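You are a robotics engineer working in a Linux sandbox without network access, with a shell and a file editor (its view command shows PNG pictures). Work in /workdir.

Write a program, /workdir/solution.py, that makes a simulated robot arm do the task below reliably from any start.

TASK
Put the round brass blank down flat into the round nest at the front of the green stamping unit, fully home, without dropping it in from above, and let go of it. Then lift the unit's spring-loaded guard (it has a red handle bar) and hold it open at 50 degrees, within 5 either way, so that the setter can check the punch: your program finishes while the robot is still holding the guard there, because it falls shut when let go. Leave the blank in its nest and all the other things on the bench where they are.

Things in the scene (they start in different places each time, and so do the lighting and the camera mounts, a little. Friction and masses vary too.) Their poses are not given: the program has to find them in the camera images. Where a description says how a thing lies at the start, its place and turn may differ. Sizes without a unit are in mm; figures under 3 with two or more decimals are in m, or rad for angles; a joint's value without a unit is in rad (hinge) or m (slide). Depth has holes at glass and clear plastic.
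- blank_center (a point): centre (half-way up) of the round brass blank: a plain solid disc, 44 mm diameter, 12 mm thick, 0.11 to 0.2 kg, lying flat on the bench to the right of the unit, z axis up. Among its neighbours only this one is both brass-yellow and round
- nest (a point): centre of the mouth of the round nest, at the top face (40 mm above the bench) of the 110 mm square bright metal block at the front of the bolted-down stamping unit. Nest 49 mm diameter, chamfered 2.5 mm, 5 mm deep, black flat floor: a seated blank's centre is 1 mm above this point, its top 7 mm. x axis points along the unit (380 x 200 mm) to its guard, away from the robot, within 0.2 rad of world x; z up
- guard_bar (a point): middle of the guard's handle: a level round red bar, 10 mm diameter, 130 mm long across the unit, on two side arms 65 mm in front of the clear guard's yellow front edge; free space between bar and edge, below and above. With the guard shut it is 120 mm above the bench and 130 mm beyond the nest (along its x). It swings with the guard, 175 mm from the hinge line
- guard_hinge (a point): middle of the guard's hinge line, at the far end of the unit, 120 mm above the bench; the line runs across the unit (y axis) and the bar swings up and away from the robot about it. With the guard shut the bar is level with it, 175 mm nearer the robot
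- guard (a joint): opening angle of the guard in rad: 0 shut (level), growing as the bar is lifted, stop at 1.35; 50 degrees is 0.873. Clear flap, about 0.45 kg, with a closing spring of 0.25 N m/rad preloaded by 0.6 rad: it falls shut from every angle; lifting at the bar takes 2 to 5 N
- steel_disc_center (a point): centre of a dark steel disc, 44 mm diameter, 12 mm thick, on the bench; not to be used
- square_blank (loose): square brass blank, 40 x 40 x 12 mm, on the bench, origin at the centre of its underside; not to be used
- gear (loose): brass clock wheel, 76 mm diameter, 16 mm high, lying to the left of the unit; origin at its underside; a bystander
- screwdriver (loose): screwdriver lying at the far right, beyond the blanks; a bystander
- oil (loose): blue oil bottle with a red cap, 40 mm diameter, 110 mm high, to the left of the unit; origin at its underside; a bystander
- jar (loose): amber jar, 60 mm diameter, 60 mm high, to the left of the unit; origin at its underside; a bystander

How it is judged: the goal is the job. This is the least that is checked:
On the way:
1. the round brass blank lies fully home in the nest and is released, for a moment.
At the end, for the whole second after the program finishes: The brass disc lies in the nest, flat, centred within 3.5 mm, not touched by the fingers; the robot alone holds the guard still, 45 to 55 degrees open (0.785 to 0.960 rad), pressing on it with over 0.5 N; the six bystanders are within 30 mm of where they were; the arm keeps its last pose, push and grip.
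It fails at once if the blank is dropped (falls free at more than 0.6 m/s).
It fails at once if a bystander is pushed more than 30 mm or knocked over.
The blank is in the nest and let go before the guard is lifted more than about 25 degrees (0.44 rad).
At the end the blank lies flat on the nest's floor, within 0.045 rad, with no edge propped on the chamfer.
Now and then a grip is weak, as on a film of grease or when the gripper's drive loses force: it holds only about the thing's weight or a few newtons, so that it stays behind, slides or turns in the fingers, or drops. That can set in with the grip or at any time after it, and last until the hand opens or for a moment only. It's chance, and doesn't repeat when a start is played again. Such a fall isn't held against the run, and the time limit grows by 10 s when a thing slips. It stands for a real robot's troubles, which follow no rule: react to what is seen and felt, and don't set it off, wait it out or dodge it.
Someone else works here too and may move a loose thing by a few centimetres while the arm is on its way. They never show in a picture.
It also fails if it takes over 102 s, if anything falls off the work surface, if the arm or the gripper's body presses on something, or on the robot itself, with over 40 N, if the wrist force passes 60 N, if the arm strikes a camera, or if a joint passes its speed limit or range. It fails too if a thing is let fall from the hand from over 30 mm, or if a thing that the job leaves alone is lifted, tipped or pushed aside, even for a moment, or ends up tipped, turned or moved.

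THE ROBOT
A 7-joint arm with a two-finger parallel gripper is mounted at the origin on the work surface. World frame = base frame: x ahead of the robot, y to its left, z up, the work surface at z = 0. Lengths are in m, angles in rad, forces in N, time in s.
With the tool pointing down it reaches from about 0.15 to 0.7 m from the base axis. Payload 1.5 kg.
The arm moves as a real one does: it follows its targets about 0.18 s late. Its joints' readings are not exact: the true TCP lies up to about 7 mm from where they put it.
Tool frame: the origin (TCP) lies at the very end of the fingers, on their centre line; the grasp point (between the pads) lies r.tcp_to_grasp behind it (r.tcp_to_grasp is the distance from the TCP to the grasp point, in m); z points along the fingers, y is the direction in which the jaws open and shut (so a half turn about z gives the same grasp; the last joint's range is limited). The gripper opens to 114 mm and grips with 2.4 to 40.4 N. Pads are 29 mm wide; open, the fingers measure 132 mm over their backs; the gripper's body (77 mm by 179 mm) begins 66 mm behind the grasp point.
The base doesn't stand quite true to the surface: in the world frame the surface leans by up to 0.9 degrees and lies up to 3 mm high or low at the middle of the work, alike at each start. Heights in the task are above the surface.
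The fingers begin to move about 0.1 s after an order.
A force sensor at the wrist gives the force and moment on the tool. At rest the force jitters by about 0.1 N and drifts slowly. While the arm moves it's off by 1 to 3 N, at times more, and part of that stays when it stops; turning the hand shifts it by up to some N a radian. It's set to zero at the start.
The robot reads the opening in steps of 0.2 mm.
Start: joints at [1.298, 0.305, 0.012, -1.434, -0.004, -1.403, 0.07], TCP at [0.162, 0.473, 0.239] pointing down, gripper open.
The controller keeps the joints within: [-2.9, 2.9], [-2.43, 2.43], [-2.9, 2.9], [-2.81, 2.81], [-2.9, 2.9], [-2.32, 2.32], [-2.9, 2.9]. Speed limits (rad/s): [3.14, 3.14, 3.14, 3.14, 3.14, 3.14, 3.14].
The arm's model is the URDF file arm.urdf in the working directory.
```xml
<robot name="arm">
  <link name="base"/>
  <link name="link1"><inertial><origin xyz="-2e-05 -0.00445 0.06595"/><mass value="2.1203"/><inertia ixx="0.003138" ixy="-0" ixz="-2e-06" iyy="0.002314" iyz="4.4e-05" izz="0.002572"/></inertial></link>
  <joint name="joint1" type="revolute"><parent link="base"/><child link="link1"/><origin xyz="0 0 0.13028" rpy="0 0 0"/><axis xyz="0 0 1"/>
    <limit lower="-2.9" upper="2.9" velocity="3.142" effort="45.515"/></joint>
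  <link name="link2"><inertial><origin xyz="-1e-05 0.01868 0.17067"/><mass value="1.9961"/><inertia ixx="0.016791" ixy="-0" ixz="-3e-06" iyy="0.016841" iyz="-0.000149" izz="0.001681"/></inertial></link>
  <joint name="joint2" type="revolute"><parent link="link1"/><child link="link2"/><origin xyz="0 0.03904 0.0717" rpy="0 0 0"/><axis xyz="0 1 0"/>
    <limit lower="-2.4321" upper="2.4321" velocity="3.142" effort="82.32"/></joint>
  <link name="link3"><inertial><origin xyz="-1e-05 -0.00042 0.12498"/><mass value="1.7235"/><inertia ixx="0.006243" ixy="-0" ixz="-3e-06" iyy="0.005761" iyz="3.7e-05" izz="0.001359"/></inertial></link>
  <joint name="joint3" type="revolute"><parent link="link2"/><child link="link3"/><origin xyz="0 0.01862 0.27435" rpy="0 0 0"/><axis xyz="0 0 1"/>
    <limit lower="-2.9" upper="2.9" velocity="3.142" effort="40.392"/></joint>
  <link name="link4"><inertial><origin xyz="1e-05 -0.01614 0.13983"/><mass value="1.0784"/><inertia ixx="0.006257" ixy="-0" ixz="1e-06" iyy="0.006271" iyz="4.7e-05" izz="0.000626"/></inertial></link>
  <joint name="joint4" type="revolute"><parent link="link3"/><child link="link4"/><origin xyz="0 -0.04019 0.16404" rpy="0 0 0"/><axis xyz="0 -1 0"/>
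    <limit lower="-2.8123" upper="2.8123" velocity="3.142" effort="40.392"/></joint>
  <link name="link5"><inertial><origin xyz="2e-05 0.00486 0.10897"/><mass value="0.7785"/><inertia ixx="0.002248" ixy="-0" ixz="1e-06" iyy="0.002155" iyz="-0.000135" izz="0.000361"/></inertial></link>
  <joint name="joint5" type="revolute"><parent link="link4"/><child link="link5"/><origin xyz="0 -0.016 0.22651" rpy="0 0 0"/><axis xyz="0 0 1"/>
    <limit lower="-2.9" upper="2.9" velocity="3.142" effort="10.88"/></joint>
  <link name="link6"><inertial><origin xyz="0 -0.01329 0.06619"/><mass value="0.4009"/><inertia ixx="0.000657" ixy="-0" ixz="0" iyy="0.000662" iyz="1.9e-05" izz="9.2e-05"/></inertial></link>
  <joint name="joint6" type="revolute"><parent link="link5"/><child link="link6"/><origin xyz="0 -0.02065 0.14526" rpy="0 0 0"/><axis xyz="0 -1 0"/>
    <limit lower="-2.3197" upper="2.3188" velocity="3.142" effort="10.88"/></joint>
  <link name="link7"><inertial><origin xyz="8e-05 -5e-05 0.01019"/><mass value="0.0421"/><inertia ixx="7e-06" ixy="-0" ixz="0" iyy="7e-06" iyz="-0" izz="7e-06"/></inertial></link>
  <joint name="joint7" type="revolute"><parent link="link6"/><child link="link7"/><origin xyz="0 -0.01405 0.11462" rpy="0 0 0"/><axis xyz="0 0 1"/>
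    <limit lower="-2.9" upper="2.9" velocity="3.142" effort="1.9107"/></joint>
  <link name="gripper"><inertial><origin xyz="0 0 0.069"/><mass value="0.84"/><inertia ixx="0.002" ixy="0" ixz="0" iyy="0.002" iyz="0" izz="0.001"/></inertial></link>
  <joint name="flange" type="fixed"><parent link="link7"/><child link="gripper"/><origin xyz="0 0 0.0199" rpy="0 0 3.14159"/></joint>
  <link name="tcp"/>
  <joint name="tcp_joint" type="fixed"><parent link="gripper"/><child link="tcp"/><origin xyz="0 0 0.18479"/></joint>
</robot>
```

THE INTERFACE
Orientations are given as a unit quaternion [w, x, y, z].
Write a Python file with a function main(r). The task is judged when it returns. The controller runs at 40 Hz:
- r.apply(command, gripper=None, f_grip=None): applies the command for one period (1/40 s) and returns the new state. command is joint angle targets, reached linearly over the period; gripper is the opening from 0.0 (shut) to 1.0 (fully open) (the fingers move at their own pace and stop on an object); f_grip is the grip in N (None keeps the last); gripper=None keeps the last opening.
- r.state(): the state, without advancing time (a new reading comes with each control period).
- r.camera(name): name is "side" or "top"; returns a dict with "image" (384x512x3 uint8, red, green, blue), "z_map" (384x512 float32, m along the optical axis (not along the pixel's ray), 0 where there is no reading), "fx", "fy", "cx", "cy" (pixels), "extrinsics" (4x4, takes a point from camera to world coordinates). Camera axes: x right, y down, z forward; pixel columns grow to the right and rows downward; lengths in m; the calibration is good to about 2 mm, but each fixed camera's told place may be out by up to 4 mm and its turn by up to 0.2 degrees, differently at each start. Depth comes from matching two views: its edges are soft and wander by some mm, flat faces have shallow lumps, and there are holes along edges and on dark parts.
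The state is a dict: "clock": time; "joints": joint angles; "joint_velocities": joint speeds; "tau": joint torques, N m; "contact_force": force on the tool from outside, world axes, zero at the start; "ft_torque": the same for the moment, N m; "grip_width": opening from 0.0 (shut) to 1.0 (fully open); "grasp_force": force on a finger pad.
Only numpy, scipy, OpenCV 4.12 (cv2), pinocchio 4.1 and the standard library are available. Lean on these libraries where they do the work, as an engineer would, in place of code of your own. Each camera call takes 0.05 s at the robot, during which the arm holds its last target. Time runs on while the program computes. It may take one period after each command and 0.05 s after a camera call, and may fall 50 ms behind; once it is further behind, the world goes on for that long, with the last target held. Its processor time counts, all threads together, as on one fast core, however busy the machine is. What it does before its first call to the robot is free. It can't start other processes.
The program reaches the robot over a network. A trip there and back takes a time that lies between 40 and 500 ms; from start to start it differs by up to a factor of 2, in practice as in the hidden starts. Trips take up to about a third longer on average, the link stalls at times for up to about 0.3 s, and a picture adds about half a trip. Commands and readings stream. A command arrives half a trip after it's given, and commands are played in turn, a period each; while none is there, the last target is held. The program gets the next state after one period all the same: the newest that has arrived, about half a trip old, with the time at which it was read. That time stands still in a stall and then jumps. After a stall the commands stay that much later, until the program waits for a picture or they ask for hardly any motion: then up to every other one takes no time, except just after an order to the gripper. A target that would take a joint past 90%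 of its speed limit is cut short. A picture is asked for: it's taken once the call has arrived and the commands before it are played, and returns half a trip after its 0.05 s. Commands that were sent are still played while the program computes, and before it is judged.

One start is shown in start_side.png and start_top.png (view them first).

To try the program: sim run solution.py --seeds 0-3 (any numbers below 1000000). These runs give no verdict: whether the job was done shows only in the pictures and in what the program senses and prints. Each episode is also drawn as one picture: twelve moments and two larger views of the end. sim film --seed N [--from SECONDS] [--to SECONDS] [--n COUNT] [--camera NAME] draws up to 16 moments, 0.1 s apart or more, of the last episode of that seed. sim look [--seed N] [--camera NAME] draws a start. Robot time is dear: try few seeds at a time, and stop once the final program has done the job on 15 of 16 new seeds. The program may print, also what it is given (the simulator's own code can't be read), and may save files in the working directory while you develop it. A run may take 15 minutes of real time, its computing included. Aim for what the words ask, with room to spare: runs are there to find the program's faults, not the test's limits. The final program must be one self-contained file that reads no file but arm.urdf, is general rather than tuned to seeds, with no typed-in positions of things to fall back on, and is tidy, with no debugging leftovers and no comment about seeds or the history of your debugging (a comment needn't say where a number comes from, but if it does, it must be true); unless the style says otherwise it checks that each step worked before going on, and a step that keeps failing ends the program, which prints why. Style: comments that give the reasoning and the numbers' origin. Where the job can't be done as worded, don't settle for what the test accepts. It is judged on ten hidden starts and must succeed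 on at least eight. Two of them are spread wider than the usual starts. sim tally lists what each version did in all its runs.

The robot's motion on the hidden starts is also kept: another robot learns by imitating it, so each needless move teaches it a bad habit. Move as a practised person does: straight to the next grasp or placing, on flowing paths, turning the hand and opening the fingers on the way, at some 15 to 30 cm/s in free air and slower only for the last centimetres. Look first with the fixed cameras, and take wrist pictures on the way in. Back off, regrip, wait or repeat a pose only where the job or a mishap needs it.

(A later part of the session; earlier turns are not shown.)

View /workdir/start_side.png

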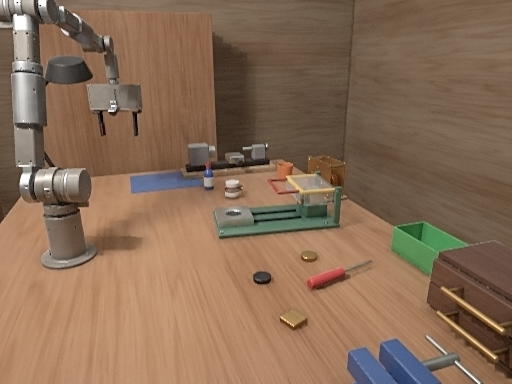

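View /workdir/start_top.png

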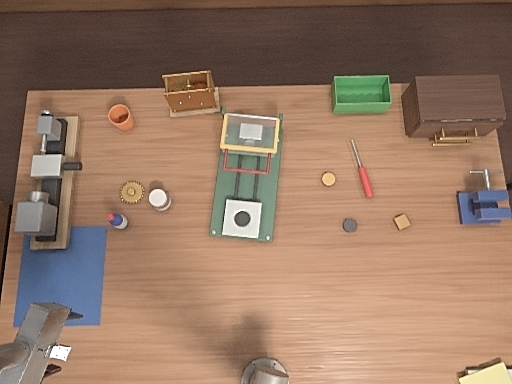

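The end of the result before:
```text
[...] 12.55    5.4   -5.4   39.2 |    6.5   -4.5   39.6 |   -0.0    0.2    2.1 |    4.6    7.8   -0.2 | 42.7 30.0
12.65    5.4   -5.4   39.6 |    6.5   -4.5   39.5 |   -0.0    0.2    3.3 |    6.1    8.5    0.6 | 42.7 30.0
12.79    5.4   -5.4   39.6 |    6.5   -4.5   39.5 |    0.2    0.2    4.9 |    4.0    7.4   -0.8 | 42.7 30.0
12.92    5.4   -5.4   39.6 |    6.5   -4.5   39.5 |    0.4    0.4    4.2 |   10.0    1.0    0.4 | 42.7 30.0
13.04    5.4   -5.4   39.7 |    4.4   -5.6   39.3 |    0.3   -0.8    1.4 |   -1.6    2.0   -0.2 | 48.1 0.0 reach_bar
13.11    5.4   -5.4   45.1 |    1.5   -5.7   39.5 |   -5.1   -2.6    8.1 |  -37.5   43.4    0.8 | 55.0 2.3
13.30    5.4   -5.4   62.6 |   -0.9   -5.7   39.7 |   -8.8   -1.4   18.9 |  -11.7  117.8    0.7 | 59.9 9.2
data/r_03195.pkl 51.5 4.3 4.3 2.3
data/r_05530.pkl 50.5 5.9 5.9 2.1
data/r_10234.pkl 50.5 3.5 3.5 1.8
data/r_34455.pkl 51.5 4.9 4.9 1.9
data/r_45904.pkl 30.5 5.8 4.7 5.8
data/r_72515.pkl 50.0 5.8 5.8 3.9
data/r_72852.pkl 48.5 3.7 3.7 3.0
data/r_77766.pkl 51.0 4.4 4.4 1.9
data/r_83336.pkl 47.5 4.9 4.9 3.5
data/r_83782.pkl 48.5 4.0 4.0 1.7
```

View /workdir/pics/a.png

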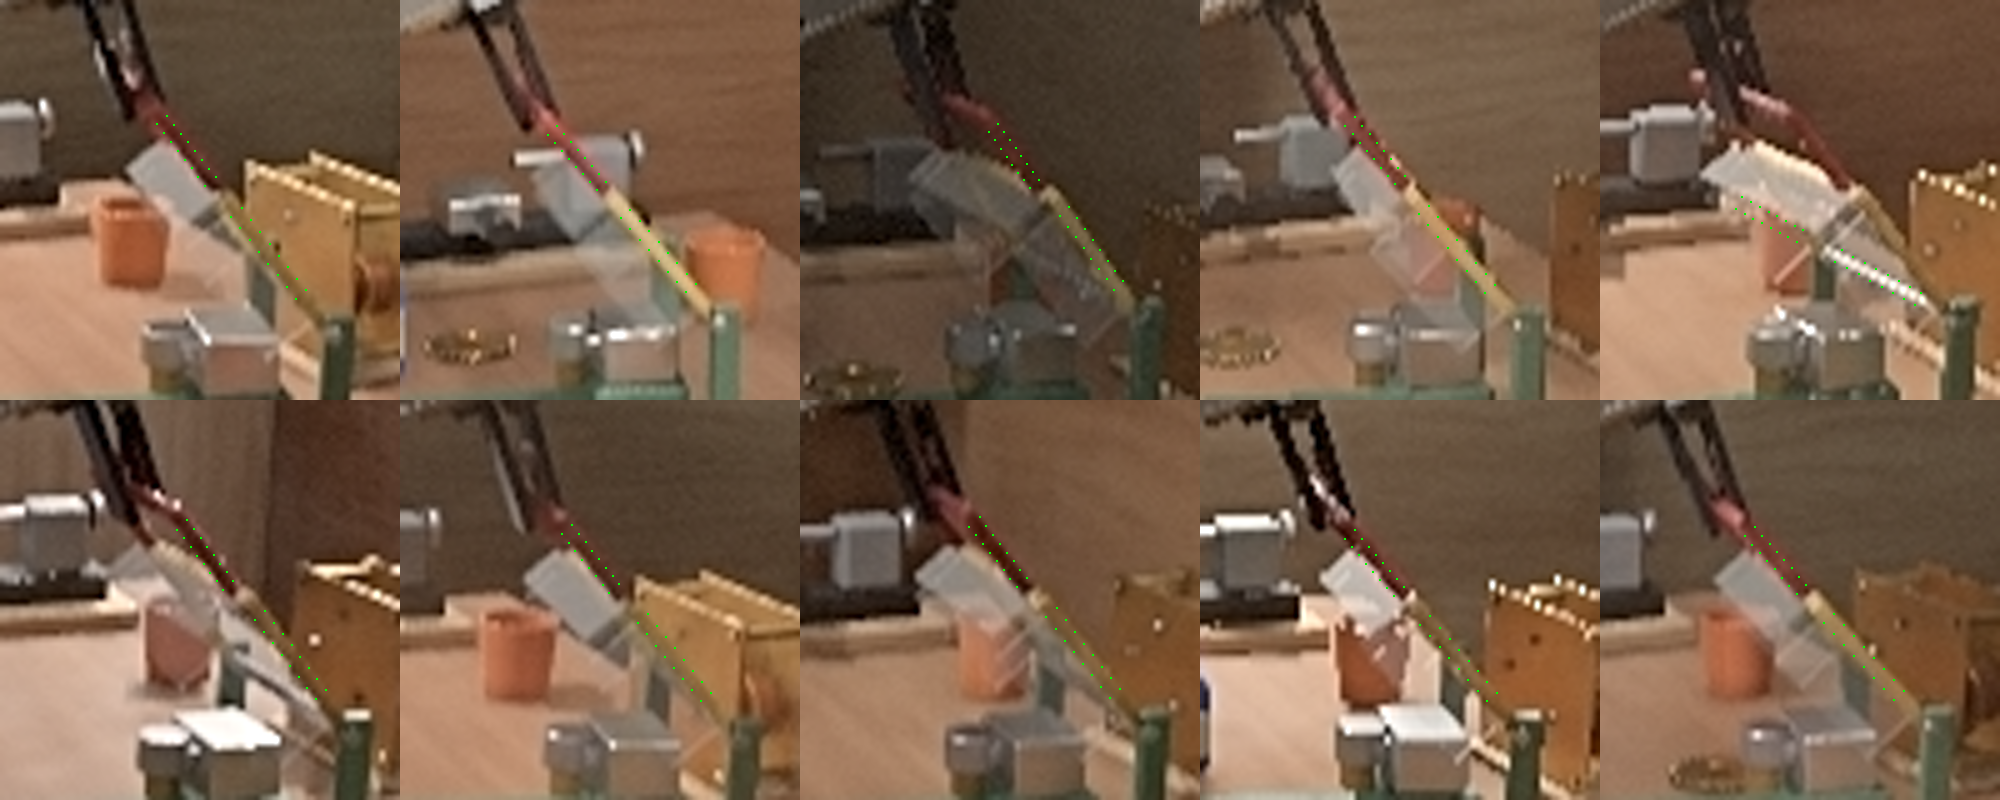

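```bash
cd /workdir; python3 - <<'E'
import sys;sys.path.insert(0,'dev');from ed import *
between("def guard_outline","# ---------------------------------------------------------------- seeing","")
rep("FRAME = (0.110, 0.085)                                                  # guard's length and half width\n","")
between("def guard_angle","def grasp_yaw",'''def guard_angle(side, unit):
    """The opening at which the handle's bar and side arms (65 mm long) cover the reddest pixels."""
    ends = [np.array([-GUARD_ARM, y, 0.0]) for y in (-BAR_HALF, BAR_HALF)]
    handle = np.concatenate([edge(*ends)] + [edge(end, end + 0.065 * X) for end in ends])
    angles = np.radians(np.arange(0, 77, 0.5))
    colour = side.colour(side.project(to_bench(unit, [to_bench(Pose(HINGE, turn(a * Y)), handle) for a in angles])))
    redness = colour @ [1, -2, 1] / (colour.sum(axis=-1) + 60)      # next to nothing on brown and orange
    return angles[ndimage.gaussian_filter1d(redness.mean(axis=1), 2).argmax()]


''')
between("    def seat(","    def let_go",'''    def seat(self, home):
        """Lower the blank until the nest's floor carries it; returns whether it plainly does.
        The chamfer ends 2.5 mm above the floor, so a touch higher than that is the chamfer or the rim,
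        unless the blank has shifted in the pads."""
        arm, aim, press = self.arm, home.copy(), 0.0015     # the arm gives about 4 N a millimetre
        rest_force, rest_moment = arm.mean("contact_force"), arm.mean("ft_torque")
        self.blank, caught, last_stop = None, False, np.inf

        def height():
            return arm.hand.pos[2] - home[2]

        def touching():
            return arm.mean("contact_force", 2)[2] - rest_force[2] > 2.0 and height() < 0.011

        def felt():
            return touching() or not self.holds_blank()

        for _ in range(8):
            way = [aim + min(arm.target.pos[2] - home[2], 0.008) * Z, aim - press * Z]
            if not arm.follow(way, speed=0.05, slow=(0.007 + press, 0.012), radius=0.002, until=felt):
                arm.wait(0.9, felt)
            if not self.holds_blank():
                raise Mishap("the blank slipped out of the fingers")
            if not touching():
                press += 0.002
                continue
            if height() < 0.0018:
                # Much lower, it may be the fingertips that rest on the block; and in a weak grip
                # it may have been the pads that gave way, not the chamfer.
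                return height() > -0.0018 and not (caught and arm.mean("grasp_force") < 0.9 * BLANK_GRIP)

            # The arm is soft sideways, so some pressure is mostly enough to slide down the chamfer.
            caught = True
            arm.follow([aim + max(height() - 0.005, -press) * Z])
            if arm.wait(0.7, lambda: height() < 0.001):
                continue
            if height() < 0.003 and abs(height() - last_stop) < 0.0005:
                return False    # a step aside has changed nothing: no slope, so most likely the floor
            last_stop = height()
            print("stuck %.1f mm above the floor: stepping aside" % (1000 * last_stop))
            force, moment = arm.mean("contact_force") - rest_force, arm.mean("ft_torque") - rest_moment
            moment -= np.cross(-(SENSOR_TO_TCP + GRIP_HEIGHT) * Z, force)
            # The chamfer pushes the blank towards the middle, and it is borne on the side away from that.
            inwards = unit_vector((force + np.cross(moment, Z) / BLANK_RADIUS) * [1, 1, 0])
            arm.follow([aim + (last_stop + 0.0015) * Z])
            aim += (0.002 if last_stop < 0.004 else 0.0035) * inwards      # chamfer, rim
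            arm.follow([aim + (last_stop + 0.0015) * Z])
            arm.wait(0.8, lambda: not touching())
        return False

''')
between("    def release(","    def recover_blank",'''    def release(self):
        """Take the pressure off first, so that the fingertips don't drag on the block as they part.
        They move 0.1 s after the order, sooner than the arm does, so the next move may follow at once."""
        self.arm.follow([[*self.arm.target.pos[:2], self.arm.hand.pos[2] + 0.0005]])
        self.arm.jaws(BLANK_OPENING)
        self.arm.wait(0.1)

''')
rep('''raise Mishap("the bar is not held (fingers %.1f mm apart)" % (1000 * arm.opening))''','''raise Mishap("the guard does not stay open (fingers %.1f mm apart)" % (1000 * arm.opening))''')
save()
E
sed -i 's/;sc=v.contrast(to_bench(u,\[guard_outline(a) for a in an\]))//; s/print(f,round(np.degrees(a),1).*/print(f,round(np.degrees(a),1),np.degrees(guard_angle(View(d["pics"][1][1]),u)));continue/' dev/g.py; python3 dev/g.py 2>/dev/null
cat > dev/h6.py <<'E'
import sys,pickle,glob;sys.path.insert(0,'.');from solution import *
np.set_printoptions(precision=1,suppress=True,linewidth=200)
O=[]
for f in sorted(glob.glob('data/r_*.pkl')):
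    d=pickle.load(open(f,'rb'));pl=View(d['pics'][1][1]).plane;u=Pose(*d['unit']);mk=dict(d['marks'][::-1])
    if 'release' not in mk:continue
    n,c,s,i=[p for p in d['pics'] if p[3]<=mk['seat']][-1]
    class R:
        k=0
        def state(_):_.k+=1;return d['log'][i-1][2] if _.k==1 else s
        def camera(_,n):return c
    a=Arm(R());a.base=Pose(*d['base']);a.command=d['log'][i-1][0];_,h=a.picture('side');v=View(c,pl);w=a.opening;e=hand_error(v,h,w);h=Pose(h.pos+e,h.rot);eye=to_local(h,v.eye)
    g=np.arange(-.005,.0051,.0001)
    def best(E):return g[v.contrast(to_bench(h,E)[None]+g[:,None,None,None]*X).argmax()]*1e3
    F=np.concatenate([box_outline(np.sort((FINGER+w/2*Y)*[1,sg,1],axis=0),eye) for sg in(-1,1)]);F=F[np.ptp(F[...,2],axis=1)>0];H=box_outline(HOUSING,eye);H=H[np.ptp(H[...,2],axis=1)>0]
    hr=a.kinematics(d['log'][mk['release']+8][2]['joints']).pos+e-u.pos
    p=[p for p in d['pics'] if p[3]>mk['release']]
    if not p:continue
    p=p[0]
    if p[0]=='top':t0=View(d['pics'][0][1]);ut=find_unit(t0);off=offset_in_nest(View(p[1],t0.plane),ut,.047)
    else:off=offset_in_nest(View(p[1],pl),u,.043)
    o=[best(F),best(H),(off-hr)[0]*1e3];O.append(o);print(f,p[0],np.array(o),round(yaw_of(u.rot[:,0]),2))
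O=np.array(O);print(O.mean(0),O.std(0),(O[:,2]-O[:,0]).std(),(O[:,2]-O[:,1]).std())
E
python3 dev/h6.py
```

```text
data/r_03195.pkl 51.5 0.0
data/r_05530.pkl 50.5 0.0
data/r_10234.pkl 51.0 0.0
data/r_34455.pkl 51.5 0.0
data/r_45904.pkl 51.0 0.0
data/r_72515.pkl 50.5 0.0
data/r_72852.pkl 49.5 0.0
data/r_77766.pkl 51.5 0.0
data/r_83336.pkl 47.5 0.0
data/r_83782.pkl 49.0 0.0
data/r_03195.pkl side [ 0.   1.1 -1.3] -0.19
data/r_05530.pkl top [0.1 2.6 0.5] -0.13
data/r_10234.pkl side [-0.2 -0.1 -2. ] 0.12
data/r_34455.pkl side [ 0.7  0.2 -0.5] -0.19
data/r_45904.pkl top [ 0.   0.8 -1.6] 0.11
data/r_48532.pkl side [-0.1 -2.7 -1.5] -0.07
data/r_72515.pkl side [ 0.3 -0.1 -0.4] 0.05
data/r_72852.pkl side [-0.2  2.3  0.7] -0.11
data/r_75746.pkl side [-0.3 -0.5 -0.2] -0.1
data/r_77766.pkl side [-0.7  1.1  0.3] -0.05
data/r_83336.pkl side [-0.3 -3.9 -1.4] -0.16
data/r_83782.pkl side [-0.5  0.8 -0.6] -0.19
[-0.1  0.1 -0.7] [0.4 1.8 0.9] 0.9625734117766555 1.4537428782383732
```

```bash
cd /workdir; sim run dev/rec.py --seeds 13-20 | grep -v -e measure_hand -e drawn
```

```text
seed 13: ran (17.32 s, 0.05 s of it while the program computed)
  peaks (forces smoothed over 0.04 s; joint_speed as a share of its limit): {'wrist_N': 5.78, 'joint_speed': 0.33}; upsets: ['blank was moved 32 mm at 3.5 s']
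  printed:
      0.7 survey [ 455.4 -272.9    0. ] unit [448.7 162.7   0. ] -0.09 1
      6.5 pick [-0.5 -0.   6.7] yaw -0.1 w 42.7 F 30.0
     11.0 seat True [1.5 0.7 0.1] gf 30.0
     13.7 blank_is_seated True [-0.  -1.1] F [-0.9 -0.3 -0.3] w 9.6
     15.8 lift_guard kin 51.8 F [-5.6 -1.5 -0.8] w 9.6 15.0
    done: blank in the nest, guard held at 51.0 degrees
    rec 51509
seed 14: ran (26.81 s, 0.06 s of it while the program computed)
  peaks (forces smoothed over 0.04 s; joint_speed as a share of its limit): {'wrist_N': 19.83, 'joint_speed': 0.32}
  printed:
      1.0 survey [ 613.9 -337.7    0. ] unit [421.6 116.4   0. ] 0.15 1
      7.6 pick [0.2 0.  7. ] yaw -0.05 w 42.7 F 30.0
    stuck 3.2 mm above the floor: stepping aside
    stuck 3.2 mm above the floor: stepping aside
    stuck 3.2 mm above the floor: stepping aside
     20.2 seat True [-3.8  5.  -0.4] gf 30.0
     22.9 blank_is_seated True [-4. -8.] F [-0.9 -0.1 -0.1] w 9.6
     25.2 lift_guard kin 52.0 F [-4.8 -1.4 -0.4] w 9.6 15.0
    done: blank in the nest, guard held at 51.0 degrees
    rec 06823
seed 15: ran (40.29 s, 0.06 s of it while the program computed)
  peaks (forces smoothed over 0.04 s; joint_speed as a share of its limit): {'wrist_N': 20.12, 'joint_speed': 0.27}
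  printed:
      0.7 survey [ 539.8 -168.6    0. ] unit [445.  207.5   0. ] -0.18 1
      6.3 pick [ 0.  -0.   6.7] yaw -0.2 w 42.7 F 30.0
    stuck 4.7 mm above the floor: stepping aside
    stuck 3.7 mm above the floor: stepping aside
     15.0 seat True [-2.2  3.2  1. ] gf 30.0
     17.6 blank_is_seated False [ -0.5 -10.4] F [-3.5 -1.7  0.2] w 9.6
    mishap: the blank is not seen in the nest
     21.4 survey [444.3 204.2  35.9] unit [445.  207.5   0. ] -0.18 1
     25.2 pick [-0.1 -0.   6.7] yaw -0.2 w 41.8 F 30.0
    stuck 2.3 mm above the floor: stepping aside
     30.5 seat False [-0.9  1.   2.1] gf 30.0
    mishap: the floor was not plainly felt
     33.6 survey [445.  204.8  35.4] unit [445.  207.5   0. ] -0.18 1
     38.8 lift_guard kin 51.9 F [-5.7 -1.  -0. ] w 9.6 15.0
    done: blank in the nest, guard held at 50.0 degrees
    rec 96421
seed 16: ran (18.39 s, 0.07 s of it while the program computed)
  peaks (forces smoothed over 0.04 s; joint_speed as a share of its limit): {'wrist_N': 5.29, 'joint_speed': 0.34}; upsets: ['blank was moved 20 mm at 3.9 s']
  printed:
      0.8 survey [ 462.  -316.3    0. ] unit [438.3  82.    0. ] -0.06 1
      7.0 pick [ 0.1 -0.   6.9] yaw -0.05 w 42.7 F 30.0
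     12.0 seat True [ 0.5  0.2 -1.2] gf 30.0
     14.7 blank_is_seated True [0.4 1.1] F [1.2 0.  0. ] w 9.6
     16.8 lift_guard kin 51.8 F [-4.5 -1.3 -0.6] w 9.6 15.0
    done: blank in the nest, guard held at 51.5 degrees
    rec 95962
seed 17: ran (16.77 s, 0.05 s of it while the program computed)
  peaks (forces smoothed over 0.04 s; joint_speed as a share of its limit): {'wrist_N': 6.87, 'joint_speed': 0.27}
  printed:
      0.6 survey [ 481.7 -331.7    0. ] unit [469.3  39.5   0. ] -0.05 1
      6.6 pick [-1.1  0.   6.7] yaw -0.75 w 42.7 F 30.0
     10.6 seat True [ 0.5  0.  -0.3] gf 30.0
     13.1 blank_is_seated True [-1.1 -1.6] F [ 0.9 -0.1  1.1] w 9.6
     15.3 lift_guard kin 51.7 F [-5.1 -0.8 -0.5] w 9.6 15.0
    done: blank in the nest, guard held at 52.5 degrees
    rec 64455
seed 18: ran (17.67 s, 0.12 s of it while the program computed)
  peaks (forces smoothed over 0.04 s; joint_speed as a share of its limit): {'wrist_N': 6.68, 'joint_speed': 0.35}; upsets: ['blank was moved 35 mm at 4.5 s']
  printed:
      0.8 survey [ 436.2 -398.1    0. ] unit [423.7  -4.1   0. ] -0.16 1
      7.3 pick [-0.1 -0.   6.8] yaw -0.15 w 42.7 F 30.0
     11.4 seat True [ 0.3 -0.  -0.1] gf 30.0
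     14.0 blank_is_seated True [-0.4  7.3] F [ 1.8 -0.2  0.5] w 9.6
     16.1 lift_guard kin 51.6 F [-4.5 -0.  -1.1] w 9.6 15.0
    done: blank in the nest, guard held at 51.0 degrees
    rec 14074
seed 19: ran (17.76 s, 0.1 s of it while the program computed)
  peaks (forces smoothed over 0.04 s; joint_speed as a share of its limit): {'wrist_N': 6.34, 'joint_speed': 0.37}
  printed:
      0.7 survey [ 409.1 -352.8    0. ] unit [467.9  53.3   0. ] -0.17 1
      6.8 pick [-1.8  0.   6.6] yaw -0.15 w 42.7 F 30.0
     11.5 seat True [ 0.3  0.1 -1.2] gf 30.0
     14.1 blank_is_seated True [-1.4 -4.8] F [-1.6  0.2 -1.6] w 9.6
     16.2 lift_guard kin 51.9 F [-2.3 -0.6 -4.6] w 9.6 15.0
    done: blank in the nest, guard held at 50.5 degrees
    rec 17109
seed 20: ran (17.06 s, 0.05 s of it while the program computed)
  peaks (forces smoothed over 0.04 s; joint_speed as a share of its limit): {'wrist_N': 5.65, 'joint_speed': 0.32}; upsets: ['blank was moved 26 mm at 3.7 s']
  printed:
      0.7 survey [ 504.  -266.5    0. ] unit [445.  109.5   0. ] 0.01 1
      6.7 pick [-0.  -0.   6.8] yaw -0.1 w 42.5 F 30.0
     10.9 seat True [ 1.2 -0.1 -0.4] gf 30.0
     13.4 blank_is_seated True [-0.7 -2.5] F [-1.1 -0.7 -1.7] w 9.6
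     15.5 lift_guard kin 51.9 F [-5.9 -1.6 -1. ] w 9.6 15.0
    done: blank in the nest, guard held at 51.0 degrees
    rec 00634
8 run
```

```bash
cd /workdir; cat > dev/d3.py <<'E'
import sys,pickle,glob;sys.path.insert(0,'.');from solution import *
import solution as S
np.set_printoptions(precision=1,suppress=True,linewidth=200)
def crop(v,c,sz,out,k=8):
    uv=v.project(c).astype(int)
    im=cv2.resize(v.image[uv[1]-sz:uv[1]+sz,uv[0]-sz:uv[0]+sz,::-1],None,fx=k,fy=k,interpolation=cv2.INTER_CUBIC)
    for q in v.project(out).reshape(-1,2):
        x,y=((q-uv+sz+.5)*k).astype(int)
        if 0<x<2*sz*k and 0<y<2*sz*k:im[y:y+2,x:x+2]=(0,255,0)
    return im
rows=[]
for k in sys.argv[1:]:
    d=pickle.load(open('data/r_%s.pkl'%k,'rb'));v0=View(d['pics'][1][1]);pl=v0.plane;u=Pose(*d['unit'])
    row=[crop(v0,u.pos+.03*Z,30,to_bench(u,np.concatenate([block_outline(),box_outline(PLATE,to_local(u,v0.eye))])))]
    for j in(2,3):
        n,c,s,i=d['pics'][j]
        class R:
            k=0
            def state(_):_.k+=1;return d['log'][i-1][2] if _.k==1 else s
            def camera(_,n):return c
        a=Arm(R());a.base=Pose(*d['base']);a.command=d['log'][i-1][0];_,h=a.picture('side');v=View(c,pl);w=a.opening;e=hand_error(v,h,w);h=Pose(h.pos+e,h.rot);eye=to_local(h,v.eye)
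        F=to_bench(h,np.concatenate([box_outline(np.sort((FINGER+w/2*Y)*[1,sg,1],axis=0),eye) for sg in(-1,1)]))
        if j==2:
            p=min([p.mean(0) for p in brass_patches(v,u,True)],key=lambda p:np.linalg.norm(p-h.pos))*[1,1,0];b=fit_disc(v,Pose(p,np.eye(3)),.006)[0];print(k,'depth',p*1e3,'edge',b.pos*1e3,e*1e3)
        else:b=Pose(h.pos-.0067*Z,np.eye(3));print(e*1e3)
        row.append(crop(v,h.pos-(.02 if j==2 else 0)*Z,30,np.concatenate([F,disc_outline(v,b)])))
    v=View(d['pics'][4][1],pl);row.append(crop(v,u.pos+.03*Z,30,disc_outline(v,Pose(u.pos+.035*Z,np.eye(3)))[:8]))
    rows.append(np.hstack(row))
cv2.imwrite('pics/a.png',np.vstack(rows))
E
python3 dev/d3.py 06823 96421 14074; python3 dev/tr.py 06823 6.9 20.3 5; 
```

View /workdir/pics/a.png

```text
06823 depth [ 613.1 -344.     0. ] edge [ 612.7 -344.     0. ] [-3.4 -3.5  1.2]
[-4.8  6.5  1.1]
96421 depth [ 537.  -166.2    0. ] edge [ 539.  -166.6    0. ] [ 0.4  1.2 -0.6]
[-4.1  4.2  0.8]
14074 depth [ 467.  -381.5    0. ] edge [ 466.2 -382.7    0. ] [ 1.4  3.9 -2. ]
[-0.9  5.3 -1.2]
6.95  122.3 -481.4    5.3 |  123.9 -483.9   18.6 |    0.1    0.2   -1.2 |   -3.0    0.6   -1.2 | 59.9 0.0
7.07  122.3 -481.4    5.3 |  123.0 -483.1   12.4 |   -0.0    0.1   -0.7 |    1.4    2.3   -1.0 | 59.9 0.0
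7.20  122.3 -481.4    5.3 |  122.6 -482.2    8.3 |    0.2    0.0   -0.3 |    0.5    2.2    0.6 | 59.9 0.0
7.33  122.3 -481.4    5.3 |  122.5 -481.7    6.3 |    0.1    0.3    0.1 |    2.7    1.5    1.1 | 59.7 0.0
7.44  122.3 -481.4    5.3 |  122.1 -481.9    5.9 |   -0.1    0.1   -0.2 |    1.1    1.4   -0.1 | 50.5 0.0
7.55  122.3 -481.4    5.3 |  120.8 -481.2    5.8 |   -0.6    0.3    0.8 |    5.8   14.3    0.8 | 42.7 30.0
7.62  122.3 -481.4    5.4 |  121.0 -481.3    5.8 |   -0.9    0.9    0.9 |    7.8   20.5   -1.5 | 42.7 30.0 carry
7.69  122.3 -481.4    7.6 |  121.4 -481.5    5.8 |   -0.4    0.4    1.0 |    4.4   18.8   -2.8 | 42.7 30.0
7.83  122.3 -481.4   20.7 |  121.7 -481.6    5.8 |   -0.8    0.6    1.7 |    9.0   23.3   -1.0 | 42.7 30.0
7.95  121.7 -479.1   46.0 |  121.9 -481.7    5.8 |   -0.7    0.6    2.0 |    6.6   25.5   -1.0 | 42.7 30.0
8.06  116.8 -458.9   71.6 |  122.0 -481.8    5.8 |   -0.7    0.5    2.4 |    8.7   26.4   -1.5 | 42.7 30.0
8.19  108.7 -425.6   76.8 |  122.0 -481.7    5.8 |    0.3   -0.2    2.3 |   -6.2    9.6   -0.4 | 42.7 30.0
8.32  100.4 -391.6   76.8 |  117.3 -477.5   10.9 |   -1.5    1.3   -2.5 |   14.2   22.3   -0.8 | 42.7 30.0
8.46   92.0 -357.6   76.8 |  120.2 -479.0   33.8 |   -0.2   -0.5   -1.6 |   -7.9  -13.6   -0.1 | 42.7 30.0
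8.58   83.7 -323.6   76.8 |  119.2 -468.4   62.2 |    1.5   -3.7   -1.7 |  -27.5  -18.0   -0.2 | 42.7 30.0
8.71   75.4 -289.6   76.8 |  113.2 -438.3   74.4 |    1.9   -1.5   -0.5 |   -0.8    2.4   -1.1 | 42.7 30.0
8.84   67.1 -255.6   76.8 |  106.3 -402.7   77.5 |    0.6   -2.1   -1.6 |    0.2    2.2    0.2 | 42.7 30.0
8.97   58.8 -221.6   76.8 |   98.2 -367.8   78.2 |    0.9   -0.3   -1.7 |    0.6    2.0   -0.4 | 42.7 30.0
9.08   50.5 -187.6   76.8 |   90.6 -334.6   78.4 |   -0.8    2.3   -3.4 |   -0.5    2.9   -1.1 | 42.7 30.0
9.20   42.2 -153.6   76.8 |   82.9 -301.5   78.5 |    1.2    0.7   -2.5 |    8.5   -0.3    0.0 | 42.7 30.0
9.32   33.8 -119.6   76.8 |   73.9 -271.5   78.9 |   -0.1    1.1   -2.6 |    0.1    2.9    0.4 | 42.7 30.0
9.43   25.5  -85.6   76.8 |   66.4 -242.5   79.0 |   -0.2    0.1   -2.5 |    2.0    2.8   -1.1 | 42.7 30.0
9.58   17.2  -51.7   76.8 |   56.0 -199.2   79.1 |   -1.3    0.4   -2.2 |    2.5    2.3   -0.7 | 42.7 30.0
9.68    9.5  -20.0   74.6 |   49.5 -171.7   79.1 |    1.7    0.1   -2.2 |    3.7    1.9   -0.1 | 42.7 30.0
9.81    4.8   -0.8   65.5 |   41.3 -137.4   79.2 |    0.6    0.9   -1.9 |    2.0    2.9   -0.2 | 42.7 30.0
9.94    3.9    2.6   56.7 |   32.4 -101.1   79.2 |    0.3   -0.2   -3.1 |    1.4    1.6   -1.3 | 42.7 30.0
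10.03    3.9    2.7   55.8 |   26.9  -78.4   79.3 |   -0.6   -0.6   -3.0 |    2.6    2.0    0.6 | 42.7 30.0 measure_hand
10.07    3.9    2.7   55.8 |   24.1  -67.0   79.3 |    0.6   -0.6   -2.8 |    3.2    3.0   -0.6 | 42.7 30.0
10.21    3.9    2.7   55.8 |   15.4  -30.4   77.3 |   -0.9    1.4   -2.2 |    9.4    3.5   -1.4 | 42.7 30.0
10.34    3.9    2.7   55.8 |    9.5   -6.8   71.0 |    0.1    0.9   -1.6 |   13.0   12.3    0.6 | 42.7 30.0
10.46    3.9    2.7   55.8 |    8.0    0.8   64.3 |   -0.5    0.5   -2.6 |    5.0    0.8   -1.0 | 42.7 30.0
11.09    3.9    2.7   55.7 |    4.1    2.0   55.9 |    0.3    0.2   -1.8 |    2.4    2.6    0.1 | 42.7 30.0 seat
11.11    3.9    2.5   55.6 |    4.1    2.0   55.9 |    0.3    0.2   -1.7 |    1.2    2.9   -0.3 | 42.7 30.0
11.24    3.8   -1.3   53.0 |    4.1    1.8   55.8 |    0.0    0.2   -1.9 |    1.5    1.3    1.3 | 42.7 30.0
11.37    3.7   -6.2   49.5 |    4.1    1.8   55.8 |    0.1    0.3   -1.9 |    2.2    3.5   -0.9 | 42.7 30.0
11.48    3.7   -7.3   46.9 |    4.0    1.9   55.8 |    0.1    0.2   -2.0 |    0.5    3.2    0.6 | 42.7 30.0
11.60    3.7   -7.3   45.4 |    4.1    2.2   55.7 |    0.3    0.4   -1.6 |    2.7    1.4   -0.2 | 42.7 30.0
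11.73    3.7   -7.3   43.9 |    4.3    1.5   53.7 |    0.0   -0.0   -1.5 |    4.1    0.6    0.5 | 42.7 30.0
11.88    3.7   -7.3   42.4 |    4.0   -2.7   50.0 |    0.4    1.3   -2.5 |   -0.8    2.5   -1.7 | 42.7 30.0
11.98    3.7   -7.3   40.9 |    4.0   -7.0   47.9 |   -0.1   -0.2   -1.6 |    5.3    3.1   -1.0 | 42.7 30.0
12.12    3.7   -7.3   39.5 |    3.8   -7.7   45.9 |   -0.2    0.2   -1.9 |   -0.2    1.6    1.2 | 42.7 30.0
12.22    3.7   -7.3   39.3 |    3.9   -7.8   45.0 |   -0.0    1.0    1.4 |    8.3    4.9   -0.5 | 42.7 30.0
12.34    3.7   -7.3   39.9 |    3.9   -7.6   44.7 |   -1.7    0.4    7.4 |   -8.3   23.5   -2.7 | 42.7 30.0
12.49    3.7   -7.3   40.0 |    4.0   -7.4   44.3 |   -3.7    0.6   14.1 |   -8.5   54.6   -4.7 | 42.7 30.0
12.62    3.7   -7.3   40.0 |    4.0   -7.2   44.0 |   -5.3    0.9   18.7 |   -8.3   78.3   -4.6 | 42.7 30.1
12.75    3.7   -7.3   40.0 |    4.0   -7.2   43.9 |   -5.4    0.8   19.0 |   -8.9   84.0   -6.5 | 42.7 30.1
12.87    3.7   -7.3   40.0 |    4.0   -7.2   44.0 |   -5.4    1.0   18.8 |  -10.2   80.9   -5.1 | 42.7 30.1
13.01    3.7   -7.3   40.0 |    4.0   -7.2   44.0 |   -5.3    1.0   18.7 |  -11.5   81.7   -6.8 | 42.7 30.1
13.12    3.7   -7.3   40.0 |    4.0   -7.2   44.0 |   -5.4    0.9   18.7 |   -9.5   79.0   -6.1 | 42.7 30.1
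13.23    3.7   -7.3   42.5 |    4.0   -7.2   44.0 |   -5.4    0.8   18.7 |  -10.7   81.0   -5.1 | 42.7 30.1
13.35    3.7   -7.3   45.4 |    4.0   -7.2   44.0 |   -5.3    1.0   18.8 |  -11.2   79.3   -6.2 | 42.7 30.1
13.49    2.9   -6.6   45.5 |    4.0   -7.2   44.0 |   -5.3    0.9   18.8 |   -9.6   82.1   -5.5 | 42.7 30.1
13.60    2.2   -6.0   45.5 |    4.0   -7.2   44.0 |   -5.3    0.9   18.8 |  -10.2   80.3   -5.1 | 42.7 30.1
13.72    2.2   -6.0   45.5 |    3.9   -7.2   44.0 |   -4.2    0.7   17.9 |   -7.5   58.5   -4.8 | 42.7 30.1
13.87    2.2   -6.0   45.5 |    3.9   -7.4   44.4 |   -1.0    0.1   10.5 |  -11.2    1.4   -3.9 | 42.7 30.0
13.98    2.2   -6.0   45.5 |    3.9   -7.5   44.5 |   -0.2    0.1    7.5 |  -14.4   -4.9   -1.4 | 42.7 30.0
14.09    2.2   -6.0   45.5 |    3.9   -7.6   44.6 |   -0.0    0.3    6.5 |   -7.6   -1.8   -0.5 | 42.7 30.0
14.22    2.2   -6.0   45.5 |    3.9   -7.6   44.6 |   -0.2    0.3    6.4 |   -8.2   -3.9   -1.3 | 42.7 30.0
14.38    2.2   -6.0   45.5 |    3.9   -7.6   44.6 |   -0.1    0.2    6.2 |   -9.3   -1.3   -0.8 | 42.7 30.0
14.49    2.2   -6.0   44.7 |    3.9   -7.6   44.6 |   -0.2    0.1    6.1 |   -9.3   -2.9   -0.7 | 42.7 30.0
14.60    2.2   -6.0   40.2 |    3.9   -7.6   44.6 |   -0.2    0.2    6.2 |   -9.9   -4.1    1.9 | 42.7 30.0
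14.72    2.2   -6.0   39.6 |    3.9   -7.6   44.6 |   -0.1    0.0    6.2 |   -9.9   -3.9    0.1 | 42.7 30.0
14.86    2.2   -6.0   39.6 |    3.9   -7.6   44.6 |   -0.1    0.2    6.1 |  -11.1   -2.9   -0.2 | 42.7 30.0
14.97    2.2   -6.0   39.6 |    3.9   -7.5   44.5 |   -0.4    0.6    8.1 |   -5.5   -0.9   -0.9 | 42.7 30.0
15.07    2.2   -6.0   39.6 |    3.9   -7.3   44.3 |   -1.8   -0.0   13.0 |  -15.5   25.9   -2.5 | 42.7 30.0
15.25    2.2   -6.0   39.6 |    3.9   -7.2   44.0 |   -3.5    0.2   16.3 |  -18.6   49.9   -6.0 | 42.7 30.1
15.38    2.2   -6.0   39.6 |    3.9   -7.2   43.9 |   -3.7    0.1   16.8 |  -20.4   54.4   -8.8 | 42.7 30.1
15.50    2.2   -6.0   41.2 |    3.9   -7.2   43.9 |   -3.7    0.2   16.9 |  -20.0   55.8   -6.9 | 42.7 30.1
15.62    2.2   -6.0   45.3 |    3.9   -7.2   43.9 |   -3.9    0.3   17.0 |  -19.7   54.0   -8.3 | 42.7 30.1
15.75    1.7   -5.6   45.4 |    3.9   -7.2   43.9 |   -3.9    0.3   16.8 |  -18.4   55.3   -6.4 | 42.7 30.1
15.83    0.7   -4.6   45.4 |    3.9   -7.2   43.9 |   -3.9    0.2   17.0 |  -19.8   54.1   -6.8 | 42.7 30.1
15.97    0.7   -4.6   45.4 |    3.9   -7.2   43.9 |   -3.6    0.4   16.6 |  -18.1   50.9   -7.6 | 42.7 30.1
16.07    0.7   -4.6   45.4 |    3.8   -7.3   44.1 |   -1.1    0.4   12.5 |  -10.3    2.9   -2.7 | 42.7 30.0
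16.07    0.7   -4.6   45.4 |    3.8   -7.3   44.1 |   -1.1    0.4   12.5 |  -10.3    2.9   -2.7 | 42.7 30.0
16.37    0.7   -4.6   45.4 |    3.8   -7.6   44.6 |    0.1   -0.2    5.5 |  -19.0   -2.1    0.2 | 42.7 30.0
16.49    0.7   -4.6   45.4 |    3.8   -7.6   44.6 |    0.1   -0.5    5.2 |  -19.6   -2.1   -0.6 | 42.7 30.0
16.62    0.7   -4.6   45.4 |    3.8   -7.6   44.6 |    0.2   -0.5    5.2 |  -19.5   -2.8    0.6 | 42.7 30.0
16.75    0.7   -4.6   45.1 |    3.8   -7.6   44.6 |    0.1   -0.5    5.2 |  -18.9   -4.2   -0.7 | 42.7 30.0
16.88    0.7   -4.6   40.8 |    3.8   -7.6   44.6 |    0.2   -0.6    5.2 |  -17.7   -2.2   -2.0 | 42.7 30.0
16.97    0.7   -4.6   39.6 |    3.8   -7.6   44.6 |    0.2   -0.6    5.2 |  -18.1   -2.7    0.3 | 42.7 30.0
17.12    0.7   -4.6   39.6 |    3.8   -7.6   44.6 |    0.1   -0.5    5.2 |  -19.4   -3.1    0.4 | 42.7 30.0
17.24    0.7   -4.6   39.6 |    3.8   -7.5   44.5 |   -0.0   -0.1    7.2 |  -15.5   -2.0   -0.5 | 42.7 30.0
17.38    0.7   -4.6   39.6 |    3.8   -7.4   44.2 |   -1.0    0.6   12.1 |  -12.1    8.6   -1.2 | 42.7 30.0
17.48    0.7   -4.6   39.6 |    3.8   -7.2   44.0 |   -1.6   -0.4   14.0 |  -35.0   20.8   -5.4 | 42.7 30.0
17.59    0.7   -4.6   39.6 |    3.8   -7.2   43.9 |   -2.3    0.2   15.2 |  -23.7   28.4   -2.7 | 42.7 30.0
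17.75    0.7   -4.6   40.3 |    3.8   -7.2   43.9 |   -2.4    0.2   15.5 |  -21.9   32.5   -3.6 | 42.7 30.0
17.87    0.7   -4.6   44.9 |    3.8   -7.2   43.9 |   -2.5    0.1   15.6 |  -22.5   30.7   -4.3 | 42.7 30.0
17.99    0.6   -4.4   45.4 |    3.8   -7.2   43.9 |   -2.4    0.1   15.6 |  -23.1   32.0   -4.1 | 42.7 30.0
18.13   -0.5   -3.1   45.4 |    3.8   -7.2   43.9 |   -2.4    0.1   15.6 |  -23.7   34.0   -2.0 | 42.7 30.0
18.23   -0.5   -3.0   45.4 |    3.8   -7.2   43.9 |   -1.6    0.1   15.0 |  -19.9   20.5   -4.0 | 42.7 30.0
18.38   -0.5   -3.0   45.4 |    3.8   -7.4   44.3 |   -0.0   -0.1    9.2 |  -13.4   -4.1    0.2 | 42.7 30.0
18.50   -0.5   -3.0   45.4 |    3.8   -7.5   44.4 |    1.4   -0.3    6.1 |  -14.2  -19.9   -0.1 | 42.7 30.0
18.62   -0.5   -3.0   45.4 |    3.2   -6.7   44.4 |    0.8   -0.2    4.4 |  -17.4  -14.8   -1.3 | 42.7 30.0
18.75   -0.5   -3.0   45.4 |    2.1   -4.8   44.4 |    2.0   -0.4    2.9 |  -12.2  -21.7    3.1 | 42.7 30.0
18.88   -0.5   -3.0   45.4 |    0.7   -2.3   44.3 |    1.9    0.2    0.5 |   -2.4  -31.9    3.7 | 42.7 30.0
19.00   -0.5   -3.0   45.1 |   -0.4   -0.7   44.1 |    2.0    1.6   -2.0 |   36.6  -39.6    0.4 | 42.7 30.0
19.09   -0.5   -3.0   43.7 |   -0.4   -0.8   44.4 |    2.5    1.5   -2.7 |   34.8  -49.3    0.6 | 42.7 30.0
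19.25   -0.5   -3.0   42.2 |   -0.4   -1.1   44.9 |    2.8    1.5   -2.6 |   39.0  -54.5    1.1 | 42.7 30.0
19.38   -0.5   -3.0   40.7 |   -3.9   -3.2   45.1 |   -0.6   -1.1   -0.9 |    1.6    2.7   -1.5 | 42.7 30.0
19.50   -0.5   -3.0   40.2 |   -3.9   -4.7   45.0 |   -0.8    0.4    2.8 |    2.0   29.6   -0.9 | 42.7 30.0
19.62   -0.5   -3.0   40.1 |   -1.9   -4.7   45.1 |   -1.0    0.2    4.0 |   -4.1   29.3   -2.0 | 42.7 30.0
19.75   -0.5   -3.0   40.1 |   -0.5   -4.4   44.9 |   -0.7    0.3    5.0 |   -6.6   36.3   -1.2 | 42.7 30.0
19.88   -0.5   -3.0   40.1 |    1.3   -4.0   44.2 |    0.6    0.6    4.8 |   -0.3    5.6   -2.4 | 42.7 30.0
20.01   -0.5   -3.0   40.1 |    2.0   -2.6   43.2 |    0.1    0.6    5.2 |   -2.8    3.1   -0.4 | 42.7 30.0
20.10   -0.5   -3.0   40.1 |    2.2   -1.9   42.5 |   -0.3    1.7    5.0 |   13.7    5.6    1.0 | 42.7 30.0
20.24   -0.5   -3.0   40.0 |    0.7   -1.8   40.4 |    1.2    1.6    1.0 |   42.0  -13.1   -1.1 | 42.7 30.0 release
```

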